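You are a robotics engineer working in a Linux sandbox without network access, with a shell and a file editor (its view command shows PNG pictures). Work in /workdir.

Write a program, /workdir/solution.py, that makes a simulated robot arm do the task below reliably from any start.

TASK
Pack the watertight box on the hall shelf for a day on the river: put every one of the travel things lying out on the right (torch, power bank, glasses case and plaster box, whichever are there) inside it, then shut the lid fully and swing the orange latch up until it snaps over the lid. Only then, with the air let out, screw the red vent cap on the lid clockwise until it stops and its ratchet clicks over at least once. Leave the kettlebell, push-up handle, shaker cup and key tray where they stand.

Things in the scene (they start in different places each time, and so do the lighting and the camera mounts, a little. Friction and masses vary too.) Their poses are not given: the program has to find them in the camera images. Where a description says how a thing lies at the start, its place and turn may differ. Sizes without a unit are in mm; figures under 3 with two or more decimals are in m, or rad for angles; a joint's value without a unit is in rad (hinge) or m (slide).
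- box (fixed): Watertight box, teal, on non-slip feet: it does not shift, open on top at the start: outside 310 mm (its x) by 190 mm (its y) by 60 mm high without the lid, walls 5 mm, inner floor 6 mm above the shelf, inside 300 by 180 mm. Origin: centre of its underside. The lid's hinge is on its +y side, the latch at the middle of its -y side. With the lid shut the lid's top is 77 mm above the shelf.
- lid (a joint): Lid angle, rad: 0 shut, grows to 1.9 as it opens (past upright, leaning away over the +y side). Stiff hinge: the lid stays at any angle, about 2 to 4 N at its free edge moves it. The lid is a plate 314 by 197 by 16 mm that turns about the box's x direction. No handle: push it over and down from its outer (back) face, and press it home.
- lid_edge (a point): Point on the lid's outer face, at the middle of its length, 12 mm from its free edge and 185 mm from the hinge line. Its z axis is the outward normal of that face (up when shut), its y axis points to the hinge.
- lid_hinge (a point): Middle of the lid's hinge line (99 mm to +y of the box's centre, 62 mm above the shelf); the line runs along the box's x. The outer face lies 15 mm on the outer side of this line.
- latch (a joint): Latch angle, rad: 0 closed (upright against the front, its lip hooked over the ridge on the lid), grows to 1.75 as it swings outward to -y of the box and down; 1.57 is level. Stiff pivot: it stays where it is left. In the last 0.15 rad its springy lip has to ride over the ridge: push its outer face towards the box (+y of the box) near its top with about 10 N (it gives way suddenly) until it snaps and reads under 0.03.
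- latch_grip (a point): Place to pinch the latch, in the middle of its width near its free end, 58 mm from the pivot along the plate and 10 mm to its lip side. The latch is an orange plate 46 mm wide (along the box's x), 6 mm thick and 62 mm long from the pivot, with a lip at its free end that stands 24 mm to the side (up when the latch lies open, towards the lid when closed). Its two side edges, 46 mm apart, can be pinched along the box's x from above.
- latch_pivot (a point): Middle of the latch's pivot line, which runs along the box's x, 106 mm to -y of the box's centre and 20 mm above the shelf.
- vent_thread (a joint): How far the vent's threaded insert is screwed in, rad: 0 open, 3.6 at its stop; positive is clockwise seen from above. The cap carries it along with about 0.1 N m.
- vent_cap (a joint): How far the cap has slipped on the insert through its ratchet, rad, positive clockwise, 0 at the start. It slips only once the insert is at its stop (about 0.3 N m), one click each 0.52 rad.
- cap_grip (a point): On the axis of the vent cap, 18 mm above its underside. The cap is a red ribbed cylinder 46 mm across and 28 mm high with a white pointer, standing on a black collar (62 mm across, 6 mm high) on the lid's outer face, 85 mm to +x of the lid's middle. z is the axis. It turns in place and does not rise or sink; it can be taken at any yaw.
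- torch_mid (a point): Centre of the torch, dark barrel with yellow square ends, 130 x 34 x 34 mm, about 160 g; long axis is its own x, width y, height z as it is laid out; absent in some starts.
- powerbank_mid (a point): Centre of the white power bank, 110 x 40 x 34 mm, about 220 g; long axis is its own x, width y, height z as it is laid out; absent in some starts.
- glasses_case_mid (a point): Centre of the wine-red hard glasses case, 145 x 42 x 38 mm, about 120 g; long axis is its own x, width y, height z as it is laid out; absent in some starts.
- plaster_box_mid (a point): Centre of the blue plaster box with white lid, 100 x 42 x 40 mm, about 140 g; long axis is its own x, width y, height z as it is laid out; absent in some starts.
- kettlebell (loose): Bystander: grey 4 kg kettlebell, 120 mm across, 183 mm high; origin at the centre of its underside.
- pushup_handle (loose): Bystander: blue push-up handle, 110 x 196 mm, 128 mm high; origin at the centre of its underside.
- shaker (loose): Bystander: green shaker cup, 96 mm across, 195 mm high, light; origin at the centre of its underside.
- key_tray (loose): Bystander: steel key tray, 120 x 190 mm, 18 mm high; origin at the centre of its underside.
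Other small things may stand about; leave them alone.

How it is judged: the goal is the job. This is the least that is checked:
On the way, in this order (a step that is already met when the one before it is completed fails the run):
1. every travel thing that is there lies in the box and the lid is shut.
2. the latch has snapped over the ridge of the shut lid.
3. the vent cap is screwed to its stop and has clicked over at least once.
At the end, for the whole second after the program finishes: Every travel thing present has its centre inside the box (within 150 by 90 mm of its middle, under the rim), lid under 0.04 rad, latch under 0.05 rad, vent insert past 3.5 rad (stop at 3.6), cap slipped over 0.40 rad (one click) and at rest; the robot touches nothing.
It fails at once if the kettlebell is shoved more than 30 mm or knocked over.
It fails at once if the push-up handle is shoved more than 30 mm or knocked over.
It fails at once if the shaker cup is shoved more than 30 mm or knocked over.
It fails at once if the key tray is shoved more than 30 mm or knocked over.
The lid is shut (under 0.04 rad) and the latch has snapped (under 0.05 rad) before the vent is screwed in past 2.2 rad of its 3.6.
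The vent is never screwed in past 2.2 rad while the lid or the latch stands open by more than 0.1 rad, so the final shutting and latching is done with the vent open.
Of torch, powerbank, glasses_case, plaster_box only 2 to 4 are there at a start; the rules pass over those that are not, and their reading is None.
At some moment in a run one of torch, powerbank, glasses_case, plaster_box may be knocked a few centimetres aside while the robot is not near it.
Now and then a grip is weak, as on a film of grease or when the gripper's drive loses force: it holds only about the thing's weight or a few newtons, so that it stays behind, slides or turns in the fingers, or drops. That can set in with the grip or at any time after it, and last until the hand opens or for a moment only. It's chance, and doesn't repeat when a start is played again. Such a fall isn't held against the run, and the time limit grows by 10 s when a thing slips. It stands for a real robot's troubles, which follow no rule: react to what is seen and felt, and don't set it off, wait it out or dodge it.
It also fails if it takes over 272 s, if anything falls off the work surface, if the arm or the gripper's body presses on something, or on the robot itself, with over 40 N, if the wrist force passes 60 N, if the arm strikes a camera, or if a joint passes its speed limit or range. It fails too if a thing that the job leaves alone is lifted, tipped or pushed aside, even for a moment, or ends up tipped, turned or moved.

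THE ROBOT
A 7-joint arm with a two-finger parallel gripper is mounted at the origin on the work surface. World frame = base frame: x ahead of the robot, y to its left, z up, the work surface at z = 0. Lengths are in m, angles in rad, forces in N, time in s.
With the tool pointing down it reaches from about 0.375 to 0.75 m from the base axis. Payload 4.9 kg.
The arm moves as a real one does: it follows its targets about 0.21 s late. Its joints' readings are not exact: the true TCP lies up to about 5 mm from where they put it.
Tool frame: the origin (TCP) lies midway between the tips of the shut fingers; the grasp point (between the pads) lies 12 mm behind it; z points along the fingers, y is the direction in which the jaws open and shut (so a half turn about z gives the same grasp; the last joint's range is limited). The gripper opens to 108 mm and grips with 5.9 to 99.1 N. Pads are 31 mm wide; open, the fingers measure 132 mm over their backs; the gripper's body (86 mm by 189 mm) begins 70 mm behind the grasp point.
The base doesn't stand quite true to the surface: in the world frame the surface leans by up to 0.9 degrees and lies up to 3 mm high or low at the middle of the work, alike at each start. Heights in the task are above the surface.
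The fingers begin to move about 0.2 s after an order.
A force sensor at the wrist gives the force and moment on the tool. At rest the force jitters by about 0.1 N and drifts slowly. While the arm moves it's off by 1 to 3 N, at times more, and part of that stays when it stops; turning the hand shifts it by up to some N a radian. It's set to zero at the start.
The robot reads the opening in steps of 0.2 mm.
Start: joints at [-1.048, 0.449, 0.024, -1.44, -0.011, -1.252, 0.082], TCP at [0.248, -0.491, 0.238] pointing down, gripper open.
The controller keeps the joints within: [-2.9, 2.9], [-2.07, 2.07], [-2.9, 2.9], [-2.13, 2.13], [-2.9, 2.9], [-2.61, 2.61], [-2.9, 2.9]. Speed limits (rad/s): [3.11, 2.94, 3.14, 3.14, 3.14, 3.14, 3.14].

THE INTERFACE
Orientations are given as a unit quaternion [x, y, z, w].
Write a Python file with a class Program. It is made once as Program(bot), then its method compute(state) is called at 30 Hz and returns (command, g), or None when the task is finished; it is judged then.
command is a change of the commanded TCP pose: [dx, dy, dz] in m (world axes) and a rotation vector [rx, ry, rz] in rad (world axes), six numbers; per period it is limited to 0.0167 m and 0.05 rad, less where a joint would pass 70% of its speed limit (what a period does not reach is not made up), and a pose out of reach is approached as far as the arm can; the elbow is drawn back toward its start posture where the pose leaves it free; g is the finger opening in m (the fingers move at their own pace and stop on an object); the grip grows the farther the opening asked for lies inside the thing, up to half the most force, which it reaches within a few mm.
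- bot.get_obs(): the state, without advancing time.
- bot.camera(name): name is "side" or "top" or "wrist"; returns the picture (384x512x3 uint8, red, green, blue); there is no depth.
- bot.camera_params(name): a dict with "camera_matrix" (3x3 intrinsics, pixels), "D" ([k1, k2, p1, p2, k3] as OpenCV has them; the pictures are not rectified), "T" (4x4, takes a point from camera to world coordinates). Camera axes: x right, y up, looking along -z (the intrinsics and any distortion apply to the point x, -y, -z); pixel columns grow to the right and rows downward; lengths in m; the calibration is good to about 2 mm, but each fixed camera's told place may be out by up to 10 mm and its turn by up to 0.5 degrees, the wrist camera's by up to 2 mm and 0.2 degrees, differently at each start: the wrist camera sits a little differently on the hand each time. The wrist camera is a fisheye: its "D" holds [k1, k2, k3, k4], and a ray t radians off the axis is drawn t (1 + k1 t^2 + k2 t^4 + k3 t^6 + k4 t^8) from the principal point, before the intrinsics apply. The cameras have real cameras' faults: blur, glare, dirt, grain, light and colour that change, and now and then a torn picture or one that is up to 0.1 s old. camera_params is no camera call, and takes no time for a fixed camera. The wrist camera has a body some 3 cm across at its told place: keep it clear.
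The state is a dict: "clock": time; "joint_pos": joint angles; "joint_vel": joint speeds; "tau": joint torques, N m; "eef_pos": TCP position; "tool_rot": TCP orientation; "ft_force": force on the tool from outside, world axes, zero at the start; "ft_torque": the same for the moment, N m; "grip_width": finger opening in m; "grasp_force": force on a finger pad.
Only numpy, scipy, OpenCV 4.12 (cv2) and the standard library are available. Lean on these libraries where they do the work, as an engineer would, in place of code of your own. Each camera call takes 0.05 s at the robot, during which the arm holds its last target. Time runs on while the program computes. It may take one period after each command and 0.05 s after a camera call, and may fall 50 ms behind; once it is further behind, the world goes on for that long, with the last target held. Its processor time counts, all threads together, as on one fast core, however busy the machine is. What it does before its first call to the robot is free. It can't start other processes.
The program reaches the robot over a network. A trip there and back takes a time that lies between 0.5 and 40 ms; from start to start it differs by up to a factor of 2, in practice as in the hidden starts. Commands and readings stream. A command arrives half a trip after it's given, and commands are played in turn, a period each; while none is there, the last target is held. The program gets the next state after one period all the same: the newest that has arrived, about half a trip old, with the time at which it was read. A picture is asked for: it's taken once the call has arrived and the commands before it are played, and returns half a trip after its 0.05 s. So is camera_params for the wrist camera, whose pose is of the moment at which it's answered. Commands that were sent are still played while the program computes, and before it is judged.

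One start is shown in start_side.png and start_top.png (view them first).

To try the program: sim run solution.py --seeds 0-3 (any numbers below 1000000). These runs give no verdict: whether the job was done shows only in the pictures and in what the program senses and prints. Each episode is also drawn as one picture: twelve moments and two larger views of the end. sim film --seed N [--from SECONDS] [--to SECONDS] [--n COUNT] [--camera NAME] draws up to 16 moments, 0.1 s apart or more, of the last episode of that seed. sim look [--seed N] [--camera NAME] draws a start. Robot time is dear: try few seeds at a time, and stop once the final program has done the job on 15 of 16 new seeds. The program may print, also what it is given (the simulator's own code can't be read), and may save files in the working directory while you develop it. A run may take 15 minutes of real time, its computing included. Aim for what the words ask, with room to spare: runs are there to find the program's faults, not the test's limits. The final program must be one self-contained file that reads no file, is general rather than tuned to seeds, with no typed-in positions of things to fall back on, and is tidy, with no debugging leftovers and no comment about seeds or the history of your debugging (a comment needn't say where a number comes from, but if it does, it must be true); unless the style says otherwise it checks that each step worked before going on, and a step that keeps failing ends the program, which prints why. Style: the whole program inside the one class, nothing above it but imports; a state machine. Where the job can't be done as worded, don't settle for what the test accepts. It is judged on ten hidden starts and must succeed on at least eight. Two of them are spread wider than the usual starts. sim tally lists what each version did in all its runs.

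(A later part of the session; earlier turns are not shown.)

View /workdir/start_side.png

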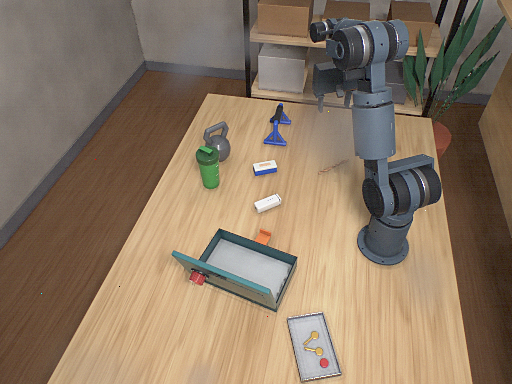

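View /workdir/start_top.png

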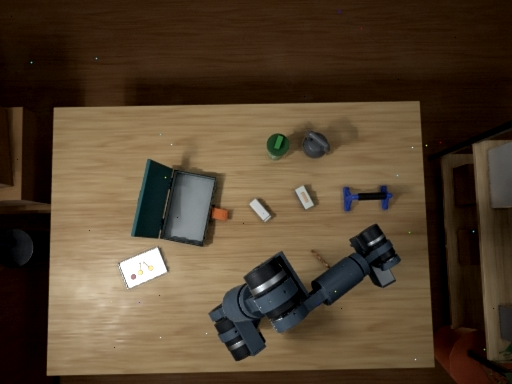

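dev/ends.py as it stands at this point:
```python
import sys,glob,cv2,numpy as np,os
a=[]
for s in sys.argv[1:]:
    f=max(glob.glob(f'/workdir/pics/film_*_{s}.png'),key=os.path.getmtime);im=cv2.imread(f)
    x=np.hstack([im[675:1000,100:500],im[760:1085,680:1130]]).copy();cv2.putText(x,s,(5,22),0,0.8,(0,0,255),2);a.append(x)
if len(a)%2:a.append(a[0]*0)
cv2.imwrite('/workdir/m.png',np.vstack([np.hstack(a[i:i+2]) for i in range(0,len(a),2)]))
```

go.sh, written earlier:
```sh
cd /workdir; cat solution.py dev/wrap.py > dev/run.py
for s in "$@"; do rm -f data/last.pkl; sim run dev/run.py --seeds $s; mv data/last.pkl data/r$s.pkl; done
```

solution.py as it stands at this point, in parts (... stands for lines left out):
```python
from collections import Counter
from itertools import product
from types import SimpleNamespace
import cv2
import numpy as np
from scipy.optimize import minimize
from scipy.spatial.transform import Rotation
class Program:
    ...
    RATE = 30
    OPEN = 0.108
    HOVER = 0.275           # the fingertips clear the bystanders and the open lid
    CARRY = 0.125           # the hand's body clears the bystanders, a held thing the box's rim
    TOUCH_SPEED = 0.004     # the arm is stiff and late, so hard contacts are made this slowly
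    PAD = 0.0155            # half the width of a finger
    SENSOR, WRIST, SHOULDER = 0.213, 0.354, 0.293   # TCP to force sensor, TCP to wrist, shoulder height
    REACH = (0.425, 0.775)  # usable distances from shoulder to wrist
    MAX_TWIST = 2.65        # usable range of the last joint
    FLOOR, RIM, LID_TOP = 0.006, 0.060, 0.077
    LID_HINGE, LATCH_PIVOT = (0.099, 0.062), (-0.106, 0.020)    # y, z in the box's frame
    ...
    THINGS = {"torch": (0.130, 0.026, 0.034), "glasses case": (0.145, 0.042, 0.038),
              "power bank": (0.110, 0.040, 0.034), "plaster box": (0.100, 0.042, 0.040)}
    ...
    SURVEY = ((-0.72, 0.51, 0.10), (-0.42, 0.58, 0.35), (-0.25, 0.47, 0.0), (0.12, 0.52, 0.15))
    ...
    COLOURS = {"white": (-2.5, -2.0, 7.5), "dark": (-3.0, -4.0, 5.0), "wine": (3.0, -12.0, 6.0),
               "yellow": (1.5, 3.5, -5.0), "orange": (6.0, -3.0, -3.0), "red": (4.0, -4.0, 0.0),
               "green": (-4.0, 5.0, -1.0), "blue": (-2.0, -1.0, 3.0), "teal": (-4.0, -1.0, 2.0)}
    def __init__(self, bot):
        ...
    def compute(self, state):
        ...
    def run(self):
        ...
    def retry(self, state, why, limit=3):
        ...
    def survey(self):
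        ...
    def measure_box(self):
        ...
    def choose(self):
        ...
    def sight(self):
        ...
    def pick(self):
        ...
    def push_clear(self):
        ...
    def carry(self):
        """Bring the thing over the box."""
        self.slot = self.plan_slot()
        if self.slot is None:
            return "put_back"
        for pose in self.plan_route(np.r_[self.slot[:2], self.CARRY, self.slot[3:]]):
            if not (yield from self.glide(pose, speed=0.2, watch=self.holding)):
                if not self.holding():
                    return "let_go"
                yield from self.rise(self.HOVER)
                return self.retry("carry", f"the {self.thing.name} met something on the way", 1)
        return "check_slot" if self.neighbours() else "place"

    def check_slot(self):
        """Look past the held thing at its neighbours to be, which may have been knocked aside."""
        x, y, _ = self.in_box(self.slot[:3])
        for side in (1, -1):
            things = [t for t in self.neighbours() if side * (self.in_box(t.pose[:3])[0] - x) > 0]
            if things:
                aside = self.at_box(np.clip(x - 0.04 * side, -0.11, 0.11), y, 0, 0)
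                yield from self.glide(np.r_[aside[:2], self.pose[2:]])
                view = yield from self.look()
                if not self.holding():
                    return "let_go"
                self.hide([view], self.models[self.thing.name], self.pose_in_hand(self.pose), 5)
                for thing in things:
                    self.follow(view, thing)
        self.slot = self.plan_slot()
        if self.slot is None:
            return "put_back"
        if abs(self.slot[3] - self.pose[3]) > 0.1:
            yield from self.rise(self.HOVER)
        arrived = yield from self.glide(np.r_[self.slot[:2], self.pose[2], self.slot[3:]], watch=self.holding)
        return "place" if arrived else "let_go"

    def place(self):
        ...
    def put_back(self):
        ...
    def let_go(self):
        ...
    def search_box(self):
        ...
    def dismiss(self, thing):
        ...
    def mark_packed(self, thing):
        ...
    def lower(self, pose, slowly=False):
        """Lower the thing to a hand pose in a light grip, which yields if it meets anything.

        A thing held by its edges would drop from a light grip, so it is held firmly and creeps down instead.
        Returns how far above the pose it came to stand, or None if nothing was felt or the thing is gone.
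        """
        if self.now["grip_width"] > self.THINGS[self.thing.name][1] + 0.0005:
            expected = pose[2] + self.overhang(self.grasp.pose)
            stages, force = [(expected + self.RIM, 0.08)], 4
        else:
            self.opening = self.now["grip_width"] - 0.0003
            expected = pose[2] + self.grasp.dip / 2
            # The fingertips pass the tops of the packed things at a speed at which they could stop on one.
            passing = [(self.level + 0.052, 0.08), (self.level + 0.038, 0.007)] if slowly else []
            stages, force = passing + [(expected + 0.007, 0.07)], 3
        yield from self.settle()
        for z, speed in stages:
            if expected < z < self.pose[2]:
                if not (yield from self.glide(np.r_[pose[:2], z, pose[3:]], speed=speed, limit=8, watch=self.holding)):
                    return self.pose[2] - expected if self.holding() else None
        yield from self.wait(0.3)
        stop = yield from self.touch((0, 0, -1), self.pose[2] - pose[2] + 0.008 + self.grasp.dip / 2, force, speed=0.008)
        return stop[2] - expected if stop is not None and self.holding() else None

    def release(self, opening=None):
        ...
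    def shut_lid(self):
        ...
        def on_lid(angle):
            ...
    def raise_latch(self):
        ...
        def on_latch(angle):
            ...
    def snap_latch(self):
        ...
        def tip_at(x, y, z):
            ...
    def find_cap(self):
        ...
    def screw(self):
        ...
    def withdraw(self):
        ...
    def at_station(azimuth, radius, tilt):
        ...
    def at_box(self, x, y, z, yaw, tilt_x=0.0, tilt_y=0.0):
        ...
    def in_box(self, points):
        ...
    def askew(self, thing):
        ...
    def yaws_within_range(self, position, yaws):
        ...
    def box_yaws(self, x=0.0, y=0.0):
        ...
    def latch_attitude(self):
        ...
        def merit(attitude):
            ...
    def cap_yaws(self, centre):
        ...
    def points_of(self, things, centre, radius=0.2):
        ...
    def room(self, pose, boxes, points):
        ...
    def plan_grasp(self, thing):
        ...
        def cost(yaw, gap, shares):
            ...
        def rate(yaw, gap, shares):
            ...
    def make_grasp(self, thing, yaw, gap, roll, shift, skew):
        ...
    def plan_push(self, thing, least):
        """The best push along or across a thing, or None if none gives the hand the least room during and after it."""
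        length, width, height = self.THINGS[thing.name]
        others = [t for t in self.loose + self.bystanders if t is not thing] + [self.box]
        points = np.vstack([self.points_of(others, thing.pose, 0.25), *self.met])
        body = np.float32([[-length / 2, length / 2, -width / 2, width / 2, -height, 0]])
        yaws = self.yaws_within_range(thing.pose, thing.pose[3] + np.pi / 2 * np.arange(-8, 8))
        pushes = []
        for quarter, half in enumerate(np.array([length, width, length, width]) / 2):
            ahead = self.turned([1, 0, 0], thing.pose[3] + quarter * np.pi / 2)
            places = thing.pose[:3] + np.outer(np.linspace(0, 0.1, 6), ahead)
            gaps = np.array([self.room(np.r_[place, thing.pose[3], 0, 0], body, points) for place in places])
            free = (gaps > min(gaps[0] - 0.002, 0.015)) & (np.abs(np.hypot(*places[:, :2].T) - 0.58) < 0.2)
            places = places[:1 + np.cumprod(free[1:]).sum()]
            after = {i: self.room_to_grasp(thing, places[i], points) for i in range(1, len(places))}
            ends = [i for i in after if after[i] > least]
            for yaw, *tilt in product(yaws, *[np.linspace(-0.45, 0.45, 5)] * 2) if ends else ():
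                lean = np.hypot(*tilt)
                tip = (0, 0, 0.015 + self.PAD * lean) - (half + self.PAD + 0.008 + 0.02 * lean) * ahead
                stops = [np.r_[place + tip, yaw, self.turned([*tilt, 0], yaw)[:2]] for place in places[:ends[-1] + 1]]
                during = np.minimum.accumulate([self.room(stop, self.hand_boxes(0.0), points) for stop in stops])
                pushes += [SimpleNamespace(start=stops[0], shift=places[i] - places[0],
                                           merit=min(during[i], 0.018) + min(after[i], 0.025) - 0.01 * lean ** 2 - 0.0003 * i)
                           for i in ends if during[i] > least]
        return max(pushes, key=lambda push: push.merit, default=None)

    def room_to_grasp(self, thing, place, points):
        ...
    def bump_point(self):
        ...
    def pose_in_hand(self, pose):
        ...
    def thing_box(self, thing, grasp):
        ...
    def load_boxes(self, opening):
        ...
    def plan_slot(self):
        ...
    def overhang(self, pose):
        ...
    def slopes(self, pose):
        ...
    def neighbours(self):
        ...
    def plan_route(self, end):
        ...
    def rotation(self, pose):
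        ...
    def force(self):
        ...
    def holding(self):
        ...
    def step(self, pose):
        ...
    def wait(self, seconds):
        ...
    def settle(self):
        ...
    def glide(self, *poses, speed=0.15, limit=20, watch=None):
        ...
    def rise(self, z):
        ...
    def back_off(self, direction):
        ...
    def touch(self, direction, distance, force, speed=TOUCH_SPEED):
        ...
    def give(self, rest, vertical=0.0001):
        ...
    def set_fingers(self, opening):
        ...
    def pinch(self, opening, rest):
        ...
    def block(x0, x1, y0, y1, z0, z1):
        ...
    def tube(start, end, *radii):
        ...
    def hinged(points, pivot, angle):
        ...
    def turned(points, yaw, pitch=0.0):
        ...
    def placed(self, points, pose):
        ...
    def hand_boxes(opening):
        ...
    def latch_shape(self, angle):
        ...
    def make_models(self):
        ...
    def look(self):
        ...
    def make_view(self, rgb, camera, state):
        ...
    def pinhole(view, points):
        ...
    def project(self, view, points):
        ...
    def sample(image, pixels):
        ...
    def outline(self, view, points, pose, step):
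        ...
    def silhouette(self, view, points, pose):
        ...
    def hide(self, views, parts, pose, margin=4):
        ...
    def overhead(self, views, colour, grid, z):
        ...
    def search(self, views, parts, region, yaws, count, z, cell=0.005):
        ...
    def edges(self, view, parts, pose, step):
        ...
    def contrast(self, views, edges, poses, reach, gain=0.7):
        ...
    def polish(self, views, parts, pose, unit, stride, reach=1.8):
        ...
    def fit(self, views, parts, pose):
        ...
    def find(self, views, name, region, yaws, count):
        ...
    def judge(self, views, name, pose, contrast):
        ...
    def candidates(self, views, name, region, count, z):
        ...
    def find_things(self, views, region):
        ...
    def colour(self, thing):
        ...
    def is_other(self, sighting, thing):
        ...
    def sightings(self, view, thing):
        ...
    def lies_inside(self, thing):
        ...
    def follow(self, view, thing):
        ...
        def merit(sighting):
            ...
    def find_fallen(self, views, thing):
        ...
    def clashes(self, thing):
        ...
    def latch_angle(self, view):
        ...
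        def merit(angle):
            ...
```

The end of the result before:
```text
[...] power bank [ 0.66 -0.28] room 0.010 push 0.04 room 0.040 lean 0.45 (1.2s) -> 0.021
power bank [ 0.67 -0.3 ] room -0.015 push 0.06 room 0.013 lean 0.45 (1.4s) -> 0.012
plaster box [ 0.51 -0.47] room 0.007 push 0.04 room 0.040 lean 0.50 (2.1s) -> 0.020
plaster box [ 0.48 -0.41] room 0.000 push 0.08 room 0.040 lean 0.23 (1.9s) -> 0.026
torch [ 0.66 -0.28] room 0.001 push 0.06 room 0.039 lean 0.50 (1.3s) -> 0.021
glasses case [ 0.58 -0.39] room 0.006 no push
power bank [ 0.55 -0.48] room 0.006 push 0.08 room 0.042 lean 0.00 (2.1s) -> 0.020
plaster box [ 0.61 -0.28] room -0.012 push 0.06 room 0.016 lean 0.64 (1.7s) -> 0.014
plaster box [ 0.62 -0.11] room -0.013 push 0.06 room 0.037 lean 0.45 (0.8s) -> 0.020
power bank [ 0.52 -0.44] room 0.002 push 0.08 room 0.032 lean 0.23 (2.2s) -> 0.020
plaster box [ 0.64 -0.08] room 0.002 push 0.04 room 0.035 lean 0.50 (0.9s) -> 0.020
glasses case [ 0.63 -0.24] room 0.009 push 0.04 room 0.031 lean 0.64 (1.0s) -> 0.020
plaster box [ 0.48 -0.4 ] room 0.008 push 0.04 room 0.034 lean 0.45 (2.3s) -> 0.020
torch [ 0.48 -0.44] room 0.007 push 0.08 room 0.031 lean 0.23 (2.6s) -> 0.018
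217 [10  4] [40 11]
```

```bash
cd /workdir && sed -i 's/self.points_of(others, thing.pose, 0.25), \*self.met/self.points_of(others, thing.pose, 0.32), *self.met/' solution.py && bash dev/go.sh 131; sim tally | tail -1
```

```text
seed 131: ran (205.27 s, 17.07 s of it while the program computed)
  peaks (forces smoothed over 0.04 s; joint_speed as a share of its limit): {'wrist_N': 25.41, 'joint_speed': 0.52}
  printed:
    0.0 survey 
    7.2 measure_box [('box', [0.5631, 0.1754, 0.0, -0.0899, 0.0], 0.73), ('shaker', [0.7967, -0.0946, 0.0, 0.2428, 0.0], 0.62), ('handle', [0.5336, -0.5802, 0.0, 3.0863, 0.0], 0.78), ('kettlebell', [0.7025, -0.3358, 0.0, 0.4208, 0.0], 0.63), ('power bank', [0.5896, -0.3583, 0.0, 2.0876, 0.0], 0.87), ('plaster box', [0.546, -0.1359, 0.0, 1.796, 0.0], 0.85), ('glasses case', [0.4419, -0.0872, 0.0, 0.469, 0.0], 0.83), ('torch', [0.5091, -0.2594, 0.0, 5.1196, 0.0], 0.75)]
    12.5 sight [('box', [0.5627, 0.1726, 0.0, -0.0917, 0.0], 0.73)]
    16.2 pick [('torch', [0.5079, -0.2585, 0.0, 5.1507, 0.0], 0.61)]
    22.7 carry 
    25.1 place 
    Trying again: the torch did not go down as expected.
    28.0 search_box 
    The torch is in the box.
    30.4 sight 
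    34.3 pick [('glasses case', [0.4415, -0.0881, 0.0026, 0.4708, 0.0], 0.79)]
    41.4 carry 
    43.7 place 
    The glasses case is in the box.
    48.8 choose 
    50.5 sight 
    52.6 pick [('plaster box', [0.5457, -0.1352, 0.0022, 1.79, 0.0], 0.74)]
    59.1 carry 
    60.9 check_slot 
    62.8 place 
    The plaster box is in the box.
    69.0 choose 
    70.7 sight 
    Trying again: the power bank has moved.
    Trying again: the power bank lies too close to its neighbours.
    80.1 push_clear [('power bank', [0.6307, -0.3899, 0.0036, 2.0773, 0.0], 0.73)]
    94.5 sight 
    97.7 pick [('power bank', [0.6006, -0.3297, 0.0036, 2.052, 0.0], 0.74)]
    106.6 let_go 
    Trying again: the power bank slipped from the fingers.
    108.6 sight 
    110.0 pick [('power bank', [0.605, -0.327, 0.0012, 2.12, 0.0], 0.71)]
    117.9 carry 
    122.7 check_slot 
    126.8 place 
    The power bank is in the box.
    137.8 survey 
    146.4 shut_lid [('box', [0.5627, 0.1726, 0.0012, -0.0917, 0.0], 0.73), ('shaker', [0.7967, -0.0946, 0.0, 0.2428, 0.0], 0.62), ('handle', [0.5312, -0.5785, 0.0, 3.0747, 0.0], 0.78), ('kettlebell', [0.7016, -0.3339, 0.0, 0.459, 0.0], 0.63)]
    162.5 raise_latch 
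    171.8 snap_latch 
    182.7 find_cap 
    189.8 screw 
    202.2 withdraw 
    The box is packed, shut and latched, and the vent is screwed in.
    203.9 end 
seed 131 drawn, picture: /workdir/pics/film_72_131.png
1 run
The program as it stands hasn't run.
```

```bash
cd /workdir && sim tally | tail -3; python3 - <<'EOF'
import pickle,numpy as np
np.set_printoptions(precision=3,suppress=True,linewidth=220)
sh,log=pickle.load(open('/workdir/data/r131.pkl','rb'))
for a,b,k in((21,27.5,6),(104,107,3),(115.5,118,6)):
  for s,p,o,n in [l for l in log if a<l[0]['clock']<b][::k]: print(round(s['clock'],1),n,p,np.array(s['ft_force']).round(1),round(o,4),round(s['grip_width'],4),round(s['grasp_force'],1))
  print()
EOF
sim film --seed 131 --from 86 --to 108.5 --n 16 --camera wrist; cp $(ls -t pics/part_*_131.png | head -1) m.png
```

View /workdir/m.png

```text
version 18, solution.py: 12 runs, on seeds 122-133; peak wrist force 28 N, highest fall 2 mm, largest shift of a thing to be left alone 0 mm
version 19, dev/run.py: 1 runs, on seeds 131; peak wrist force 25 N, highest fall 67 mm, largest shift of a thing to be left alone 0 mm
The program as it stands hasn't run.
21.0 pick [ 0.508 -0.259  0.004 -1.133  0.     0.   ] [-1.3  1.4  7. ] 0.048 0.048 3.6
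21.2 pick [ 0.508 -0.259  0.006 -1.133  0.     0.   ] [0.5 0.7 4.3] 0.048 0.048 1.8
21.4 pick [ 0.508 -0.259  0.012 -1.133  0.     0.   ] [-0.2 -0.9 -0.6] 0.012 0.048 0.0
21.6 pick [ 0.508 -0.259  0.012 -1.133  0.     0.   ] [-0.1  0.1  0.1] 0.012 0.0475 0.0
21.8 pick [ 0.508 -0.259  0.012 -1.133  0.     0.   ] [-0.  -1.2  1.2] 0.012 0.0259 49.0
22.0 pick [ 0.508 -0.259  0.02  -1.133  0.     0.   ] [ 0.3 -0.2 -1.2] 0.012 0.0259 48.9
22.2 pick [ 0.508 -0.259  0.057 -1.133  0.     0.   ] [ 0.6  0.1 -2.4] 0.012 0.0259 48.9
22.4 pick [ 0.508 -0.259  0.101 -1.133  0.     0.   ] [-0.1  0.1 -2.1] 0.012 0.0259 48.9
22.6 pick [ 0.508 -0.259  0.124 -1.133  0.     0.   ] [-0.4  0.3 -1.7] 0.012 0.0259 48.9
22.9 carry [ 0.513 -0.251  0.125 -1.15   0.     0.   ] [ 0.   0.6 -1.4] 0.012 0.0259 48.9
23.1 carry [ 0.53  -0.222  0.125 -1.214  0.     0.   ] [-1.1 -1.1 -2. ] 0.012 0.0259 48.9
23.3 carry [ 0.558 -0.177  0.125 -1.312  0.     0.   ] [-0.4 -0.3 -1.9] 0.012 0.0259 48.9
23.5 carry [ 0.59  -0.124  0.125 -1.426  0.     0.   ] [-1.2  0.1 -1.2] 0.012 0.0259 48.9
23.7 carry [ 0.62  -0.075  0.125 -1.536  0.     0.   ] [ 0.1 -0.4 -2.7] 0.012 0.0259 48.9
23.9 carry [ 0.643 -0.037  0.125 -1.619  0.     0.   ] [-0.7  0.5 -2.6] 0.012 0.0259 48.9
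24.1 carry [ 0.655 -0.018  0.125 -1.66   0.     0.   ] [ 1.6  0.8 -2.7] 0.012 0.0259 48.9
24.3 carry [ 0.657 -0.007  0.125 -1.663  0.     0.   ] [ 0.1  0.4 -1.8] 0.012 0.0259 48.9
24.5 carry [ 0.661  0.037  0.125 -1.663  0.     0.   ] [-0.4 -1.4 -1.8] 0.012 0.0259 48.9
24.7 carry [ 0.666  0.099  0.125 -1.663  0.     0.   ] [-0.7 -2.5 -1.8] 0.012 0.0259 48.9
24.9 carry [ 0.671  0.148  0.125 -1.663  0.     0.   ] [ 0.3 -0.5 -2.3] 0.012 0.0259 48.9
25.1 place [ 0.672  0.163  0.125 -1.663  0.     0.   ] [ 0.1  0.1 -1.4] 0.0256 0.0259 48.9
25.3 place [ 0.672  0.163  0.125 -1.663  0.     0.   ] [-0.8  1.1 -2.3] 0.0256 0.0259 48.9
25.5 place [ 0.672  0.163  0.125 -1.663  0.     0.   ] [-0.5 -0.2 -1.8] 0.0256 0.0262 23.5
25.7 place [ 0.672  0.163  0.125 -1.663  0.     0.   ] [-0.3 -0.3 -2. ] 0.0256 0.0262 23.3
25.9 place [ 0.672  0.163  0.125 -1.663  0.     0.   ] [-0.3 -0.1 -2.1] 0.0256 0.0262 23.3
26.1 place [ 0.672  0.163  0.124 -1.663  0.     0.   ] [-0.1 -0.1 -1.9] 0.0256 0.0262 23.3
26.3 place [ 0.672  0.163  0.117 -1.663  0.     0.   ] [ 0.3  0.  -1.9] 0.0256 0.0262 23.3
26.5 place [ 0.672  0.163  0.102 -1.663  0.     0.   ] [ 0.7 -0.5 -0.9] 0.0256 0.0262 23.3
26.7 place [ 0.672  0.162  0.106 -1.663  0.     0.   ] [0.2 0.4 0.1] 0.0256 0.0261 0.6
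26.9 place [ 0.672  0.162  0.106 -1.663  0.     0.   ] [-0.7  0.3 -2.2] 0.0256 0.0259 14.0
27.1 place [ 0.672  0.162  0.106 -1.663  0.     0.   ] [-0.1  0.2 -1.5] 0.0339 0.0259 14.0
27.3 place [ 0.672  0.162  0.106 -1.663  0.     0.   ] [-0.4 -0.1 -0. ] 0.0339 0.0326 0.0

104.0 pick [ 0.58  -0.294  0.018 -1.     0.176 -0.273] [-0.1  0.1  0.2] 0.065 0.065 0.0
104.1 pick [ 0.58  -0.294  0.018 -1.     0.176 -0.273] [-0.2  0.2 -0. ] 0.065 0.065 0.0
104.2 pick [ 0.58  -0.294  0.017 -1.     0.176 -0.273] [-0.1  0.1  0.4] 0.065 0.065 0.0
104.3 pick [ 0.58  -0.294  0.017 -1.     0.176 -0.273] [-0.2 -0.   0. ] 0.065 0.065 0.0
104.4 pick [ 0.58  -0.294  0.016 -1.     0.176 -0.273] [ 0.1  0.4 -0.1] 0.065 0.065 0.0
104.5 pick [ 0.58  -0.294  0.016 -1.     0.176 -0.273] [0.  0.3 0.2] 0.065 0.065 0.0
104.6 pick [ 0.58  -0.294  0.016 -1.     0.176 -0.273] [-0.   0.3  0.3] 0.065 0.065 0.0
104.7 pick [ 0.58  -0.294  0.015 -1.     0.176 -0.273] [-0.1  0.  -0.1] 0.065 0.065 0.0
104.8 pick [ 0.58  -0.294  0.015 -1.     0.176 -0.273] [ 0.2 -0.1  0.7] 0.065 0.065 0.4
104.9 pick [ 0.58  -0.295  0.017 -1.     0.176 -0.273] [-0.9  0.6  5. ] 0.065 0.0649 2.5
105.0 pick [ 0.58  -0.295  0.017 -1.     0.176 -0.273] [-1.3  1.2  6.5] 0.065 0.0649 3.1
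105.1 pick [ 0.58  -0.295  0.017 -1.     0.176 -0.273] [-0.7  0.8  6.3] 0.065 0.0649 3.1
105.2 pick [ 0.581 -0.294  0.019 -1.     0.176 -0.273] [0.2 0.6 3.6] 0.065 0.0649 1.8
105.3 pick [ 0.581 -0.294  0.02  -1.     0.176 -0.273] [ 0.2  0.1 -0.1] 0.026 0.0649 0.0
105.4 pick [ 0.581 -0.294  0.02  -1.     0.176 -0.273] [-0.2  0.   0.3] 0.026 0.065 0.0
105.5 pick [ 0.581 -0.294  0.02  -1.     0.176 -0.273] [-0.2 -0.2 -0.3] 0.026 0.0644 0.0
105.6 pick [ 0.581 -0.294  0.02  -1.     0.176 -0.273] [ 0.3  0.3 -0.3] 0.026 0.0549 0.0
105.7 pick [ 0.581 -0.294  0.02  -1.     0.176 -0.273] [ 0.6  0.7 -1.1] 0.026 0.0442 46.0
105.8 pick [ 0.581 -0.294  0.02  -1.     0.176 -0.273] [ 0.6  0.2 -0.9] 0.026 0.0442 46.0
105.9 pick [ 0.579 -0.295  0.027 -1.     0.176 -0.273] [-0.7  1.6 -1.5] 0.026 0.0399 16.8
106.0 pick [ 0.575 -0.298  0.042 -1.     0.176 -0.273] [-0.2 -0.8 -1.5] 0.026 0.0399 8.0
106.1 pick [ 0.569 -0.301  0.062 -1.     0.176 -0.273] [-0.2  0.2 -2.4] 0.026 0.0399 7.9
106.2 pick [ 0.563 -0.305  0.083 -1.     0.176 -0.273] [ 0.7  1.5 -1.8] 0.026 0.0398 7.9
106.3 pick [ 0.572 -0.299  0.054 -1.     0.176 -0.273] [-0.2  1.  -0.2] 0.026 0.028 0.0
106.4 pick [ 0.572 -0.299  0.054 -1.     0.176 -0.273] [-1.3 -1.5  2.3] 0.026 0.0262 0.0
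106.5 pick [ 0.572 -0.299  0.054 -1.     0.176 -0.273] [-0.6 -0.8  2.3] 0.026 0.0261 0.0
106.6 let_go [ 0.572 -0.299  0.054 -1.     0.176 -0.273] [-0.3 -0.1 -0.8] 0.065 0.0261 0.0
106.7 let_go [ 0.572 -0.299  0.054 -1.     0.176 -0.273] [-0.4  0.6 -1.1] 0.065 0.0259 0.0
106.8 let_go [ 0.572 -0.299  0.054 -1.     0.176 -0.273] [ 0.3 -0.3 -0.4] 0.065 0.0266 0.0
106.9 let_go [ 0.572 -0.299  0.054 -1.     0.176 -0.273] [ 0.  -0.1 -0.1] 0.065 0.0361 0.0

115.5 pick [ 0.582 -0.293  0.017 -1.003  0.181 -0.284] [ 0.1  0.1 -0.3] 0.0626 0.0626 0.0
115.7 pick [ 0.582 -0.293  0.017 -1.003  0.181 -0.284] [ 0.1  0.1 -0.4] 0.0626 0.0626 0.0
115.9 pick [ 0.582 -0.293  0.016 -1.003  0.181 -0.284] [ 0.3 -0.1 -0.1] 0.0626 0.0626 0.0
116.1 pick [ 0.582 -0.293  0.015 -1.003  0.181 -0.284] [-0.   0.1 -0.3] 0.0626 0.0626 0.0
116.3 pick [ 0.582 -0.293  0.017 -1.003  0.181 -0.284] [-1.6  1.   6.1] 0.0626 0.0626 3.1
116.5 pick [ 0.582 -0.293  0.018 -1.003  0.181 -0.284] [0.  0.6 4.7] 0.0626 0.0625 2.4
116.7 pick [ 0.583 -0.292  0.02  -1.003  0.181 -0.284] [ 0.1  0.3 -0.7] 0.026 0.0626 0.0
116.9 pick [ 0.583 -0.292  0.02  -1.003  0.181 -0.284] [0.  0.5 0.1] 0.026 0.0563 0.0
117.1 pick [ 0.583 -0.292  0.02  -1.003  0.181 -0.284] [ 0.1 -0.1 -1.2] 0.026 0.0437 46.7
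117.3 pick [ 0.578 -0.295  0.037 -1.003  0.181 -0.284] [ 0.1  0.3 -2.3] 0.026 0.0437 46.6
117.5 pick [ 0.567 -0.303  0.076 -1.003  0.181 -0.284] [ 0.1 -0.6 -3.4] 0.026 0.0437 46.6
117.7 pick [ 0.556 -0.31   0.113 -1.003  0.181 -0.284] [-1.2 -0.9 -1.8] 0.026 0.0437 46.6
117.9 carry [ 0.551 -0.312  0.125 -1.003  0.181 -0.284] [-0.1  0.1 -1. ] 0.026 0.0437 46.7

picture: /workdir/pics/part_8_131.png
```

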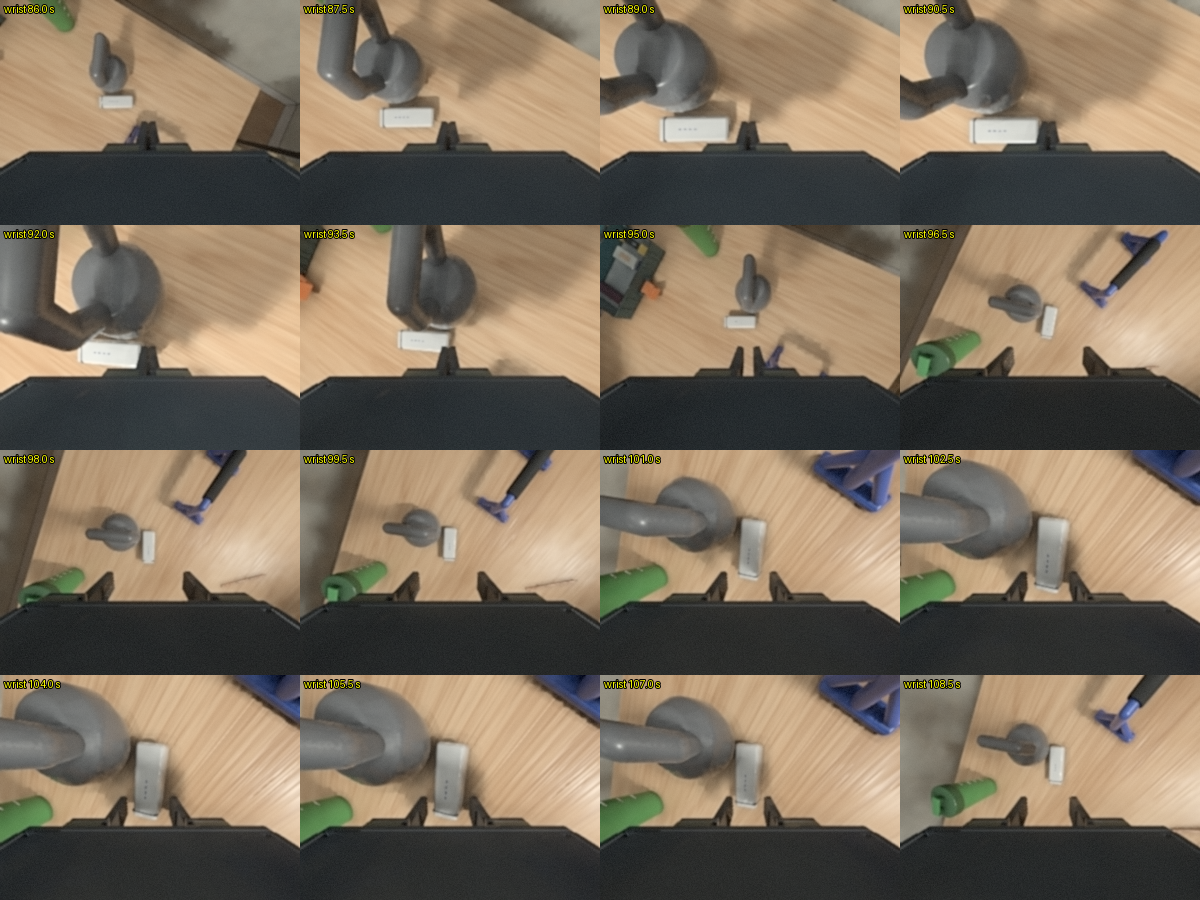

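```bash
cd /workdir && python3 - <<'EOF'
s=open('solution.py').read()
def rep(a,b):
    global s
    assert s.count(a)==1,(s.count(a),a)
    s=s.replace(a,b)
rep('''                    return self.pose[2] - expected if self.holding() else None
''','''                    if not self.holding():
                        return None
                    if np.linalg.norm(self.bump[:3]) > 8:
                        return self.pose[2] - expected
                    break       # the grip faltered but holds; the thing may hang lower now, so creep the rest
''')
open('solution.py','w').write(s)
EOF
awk 'length>130{print FILENAME": "FNR": "length}' solution.py; sed -n '/    def pick/,/    def carry/p;/    def lower/,/    def release/p;/    def plan_grasp/,/    def make_grasp/p' solution.py; sim run solution.py --seeds 134-137 | grep -v drawn; sim tally | tail -1; python3 dev/ends.py 134 135 136 137
```

View /workdir/m.png

```text
    def pick(self):
        """Straddle the thing, feel for the shelf if it lies on it, grip and lift."""
        thing = self.thing
        grasp = self.plan_grasp(thing)
        if grasp.cramped and thing.on_shelf and thing.sure:
            self.push = self.plan_push(thing, max(grasp.room, 0.002) + 0.002)
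            if self.push:
                return self.retry("push_clear", f"the {thing.name} lies too close to its neighbours")
        if grasp.room <= 0:
            return self.retry("survey", f"there is no room for the hand at the {thing.name}", 1)
        self.opening = grasp.opening
        back = np.r_[self.rotation(grasp.pose).apply([0, 0, -1]), 0, 0, 0]
        yield from self.glide(grasp.pose + (self.HOVER - grasp.pose[2]) * back)
        yield from self.glide(grasp.pose + 0.05 * back, speed=0.2)
        if thing.on_shelf:
            free = yield from self.glide(grasp.pose + (0.009 - grasp.low) * back, speed=0.06, limit=6)
            if not free:
                self.met += self.bump_point()
            yield from self.settle()
            shelf = (yield from self.touch((0, 0, -1), 0.022, 3)) if free else None
            level = np.inf if shelf is None else shelf[2] - grasp.pose[2] + thing.pose[2] + grasp.low
            free = abs(level) < 0.013
            if free:
                grasp.pose[2] += level - thing.pose[2]
                self.level = self.box.pose[2] = level
                yield from self.glide(grasp.pose, speed=0.05)
        else:
            yield from self.settle()
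            free = (yield from self.touch(-back[:3], 0.05, 4, speed=0.009)) is None
        if not free:
            yield from self.glide(self.pose + 0.1 * back)
            return self.retry("survey" if thing.on_shelf else "search_box", f"the fingers met something at the {thing.name}")
        width = self.THINGS[thing.name][1]
        yield from self.set_fingers(width - 0.014)
        self.grasp, self.held = grasp, self.now["grip_width"]
        if not thing.sure and self.now["grasp_force"] < 1:
            yield from self.release(grasp.opening)
            return self.dismiss(thing)
        thing.sure, self.met = True, []
        self.count = max(self.count, sum(t.sure for t in self.loose) + len(self.packed))
        if abs(self.held - width) > 0.012 or self.now["grasp_force"] < 20:
            return "let_go"
        lift = max(self.CARRY - grasp.pose[2], 0.09) / back[2]
        return "carry" if (yield from self.glide(grasp.pose + lift * back, watch=self.holding)) else "let_go"

    def push_clear(self):
        """Slide a hemmed-in thing into the open with the shut fingertips."""
        start, shift = self.push.start, self.push.shift
        end = start + np.r_[shift + 0.008 * shift / np.linalg.norm(shift), 0, 0, 0]     # the fingertips start a little short
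        back = np.r_[self.rotation(start).apply([0, 0, -1]), 0, 0, 0]
        self.opening = 0.0
        yield from self.glide(start + (self.HOVER - start[2]) * back)
        yield from self.settle()
        down = (yield from self.glide(start + 0.05 * back, limit=6)) and (yield from self.glide(start, speed=0.03, limit=5))
        if down and (yield from self.glide(end, speed=0.025, limit=6)):
            self.thing.pose = self.thing.pose + np.r_[shift, 0, 0]
        else:
            self.met += self.bump_point()
        yield from self.glide(self.pose + (self.HOVER - self.pose[2]) * back)
        return "sight"

    def carry(self):
    def lower(self, pose, slowly=False):
        """Lower the thing to a hand pose in a light grip, which yields if it meets anything.

        A thing held by its edges would drop from a light grip, so it is held firmly and creeps down instead.
        Returns how far above the pose it came to stand, or None if nothing was felt or the thing is gone.
        """
        if self.now["grip_width"] > self.THINGS[self.thing.name][1] + 0.0005:
            expected = pose[2] + self.overhang(self.grasp.pose)
            stages, force = [(expected + self.RIM, 0.08)], 4
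        else:
            self.opening = self.now["grip_width"] - 0.0003
            expected = pose[2] + self.grasp.dip / 2
            # The fingertips pass the tops of the packed things at a speed at which they could stop on one.
            passing = [(self.level + 0.052, 0.08), (self.level + 0.038, 0.007)] if slowly else []
            stages, force = passing + [(expected + 0.007, 0.07)], 3
        yield from self.settle()
        for z, speed in stages:
            if expected < z < self.pose[2]:
                if not (yield from self.glide(np.r_[pose[:2], z, pose[3:]], speed=speed, limit=8, watch=self.holding)):
                    if not self.holding():
                        return None
                    if np.linalg.norm(self.bump[:3]) > 8:
                        return self.pose[2] - expected
                    break       # the grip faltered but holds; the thing may hang lower now, so creep the rest
        yield from self.wait(0.3)
        stop = yield from self.touch((0, 0, -1), self.pose[2] - pose[2] + 0.008 + self.grasp.dip / 2, force, speed=0.008)
        return stop[2] - expected if stop is not None and self.holding() else None

    def release(self, opening=None):
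    def plan_grasp(self, thing):
        """The grasp across a thing that best trades room for the hand against a square, central hold.

        In a tight spot the hand may roll about the thing, shift along it, or come in skewed and turn it as it grips.
        """
        others = [t for t in self.loose + self.packed if t is not thing] + [self.box]
        near = self.points_of(others, thing.pose, 0.15)
        off_limits = np.vstack([self.points_of(self.bystanders, thing.pose), *self.met])
        limits, enough = np.array([0.36, self.THINGS[thing.name][0] / 2 - 0.014, 0.3]), 0.02

        def cost(yaw, gap, shares):
            roll, shift, skew = shares * limits
            return (0.06 * roll ** 2 + 0.12 * abs(shift) + 0.03 * abs(skew)
                    + 0.4 * (0.011 - gap) + 0.0005 * abs(yaw - self.pose[3]))

        def rate(yaw, gap, shares):
            grasp = self.make_grasp(thing, yaw, gap, *shares * limits)
            boxes = self.hand_boxes(grasp.opening)
            rooms = np.array([self.room(grasp.pose, boxes, points) for points in (off_limits, near)])
            if abs(grasp.skew) > 0.02:      # the thing needs room to turn, though less than the hand needs
                swung = self.thing_box(thing, grasp)
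                rooms = np.minimum(rooms, [3 * self.room(grasp.pose, swung, points) for points in (off_limits, near)])
            grasp.room, grasp.cramped, grasp.option = rooms.min(), (rooms <= (0.011, 0)).any(), (yaw, gap, shares)
            grasp.merit = (min(2 * rooms[0] - enough, rooms[1] + 0.011, enough) - cost(yaw, gap, shares)
                           - max(grasp.dip - 0.018, 0) - (grasp.room <= 0))
            return grasp

        yaws = self.yaws_within_range(thing.pose, thing.pose[3] + np.pi * np.arange(-4, 4))
        grid = np.mgrid[-1:1:5j, -1:1:7j, -1:1:5j].reshape(3, -1).T
        options = sorted(product(yaws, (0.011, 0.006), grid), key=lambda option: cost(*option))
        best = first = rate(*options[0])
        for option in options[1:]:
            if best.merit > enough - cost(*option):
                break
            best = max(best, rate(*option), key=lambda grasp: grasp.merit)
        if best is first and not best.cramped:
            return best
        yaw, gap, start = best.option
        simplex = np.vstack([start, start - 0.25 * np.diag(np.copysign(1, start))])
        fine = minimize(lambda shares: -rate(yaw, gap, shares).merit, start, method="Nelder-Mead", bounds=[(-1, 1)] * 3,
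                        options={"initial_simplex": simplex, "xatol": 0.03, "maxfev": 60})
        return rate(yaw, gap, fine.x)

    def make_grasp(self, thing, yaw, gap, roll, shift, skew):
seed 134: ran (117.68 s, 3.12 s of it while the program computed)
  peaks (forces smoothed over 0.04 s; joint_speed as a share of its limit): {'wrist_N': 24.23, 'joint_speed': 0.58}
  printed:
    Trying again: the torch has moved.
    The torch is in the box.
    The power bank is in the box.
    The box is packed, shut and latched, and the vent is screwed in.
seed 135: stopped at 103.82 s: the arm or the gripper's body pressed on something with over 40 N (gripper body/arm wrist3 on shaker_c1) (103.82 s, 5.01 s of it while the program computed)
  peaks (forces smoothed over 0.04 s; joint_speed as a share of its limit): {'wrist_N': 41.14, 'joint_speed': 0.49}
  printed:
    The glasses case is in the box.
    The torch is in the box.
    Trying again: the power bank has moved.
    The power bank is in the box.
seed 136: ran (114.17 s, 2.67 s of it while the program computed)
  peaks (forces smoothed over 0.04 s; joint_speed as a share of its limit): {'wrist_N': 23.76, 'joint_speed': 0.63}
  printed:
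    The power bank is in the box.
    The plaster box is in the box.
    The box is packed, shut and latched, and the vent is screwed in.
seed 137: ran (116.15 s, 3.08 s of it while the program computed)
  peaks (forces smoothed over 0.04 s; joint_speed as a share of its limit): {'wrist_N': 24.69, 'joint_speed': 0.54}
  printed:
    The glasses case is in the box.
    The torch is in the box.
    The box is packed, shut and latched, and the vent is screwed in.
4 run
version 20, solution.py as it stands: 4 runs, on seeds 134-137; peak wrist force 41 N, highest fall 0 mm, largest shift of a thing to be left alone 7 mm
```

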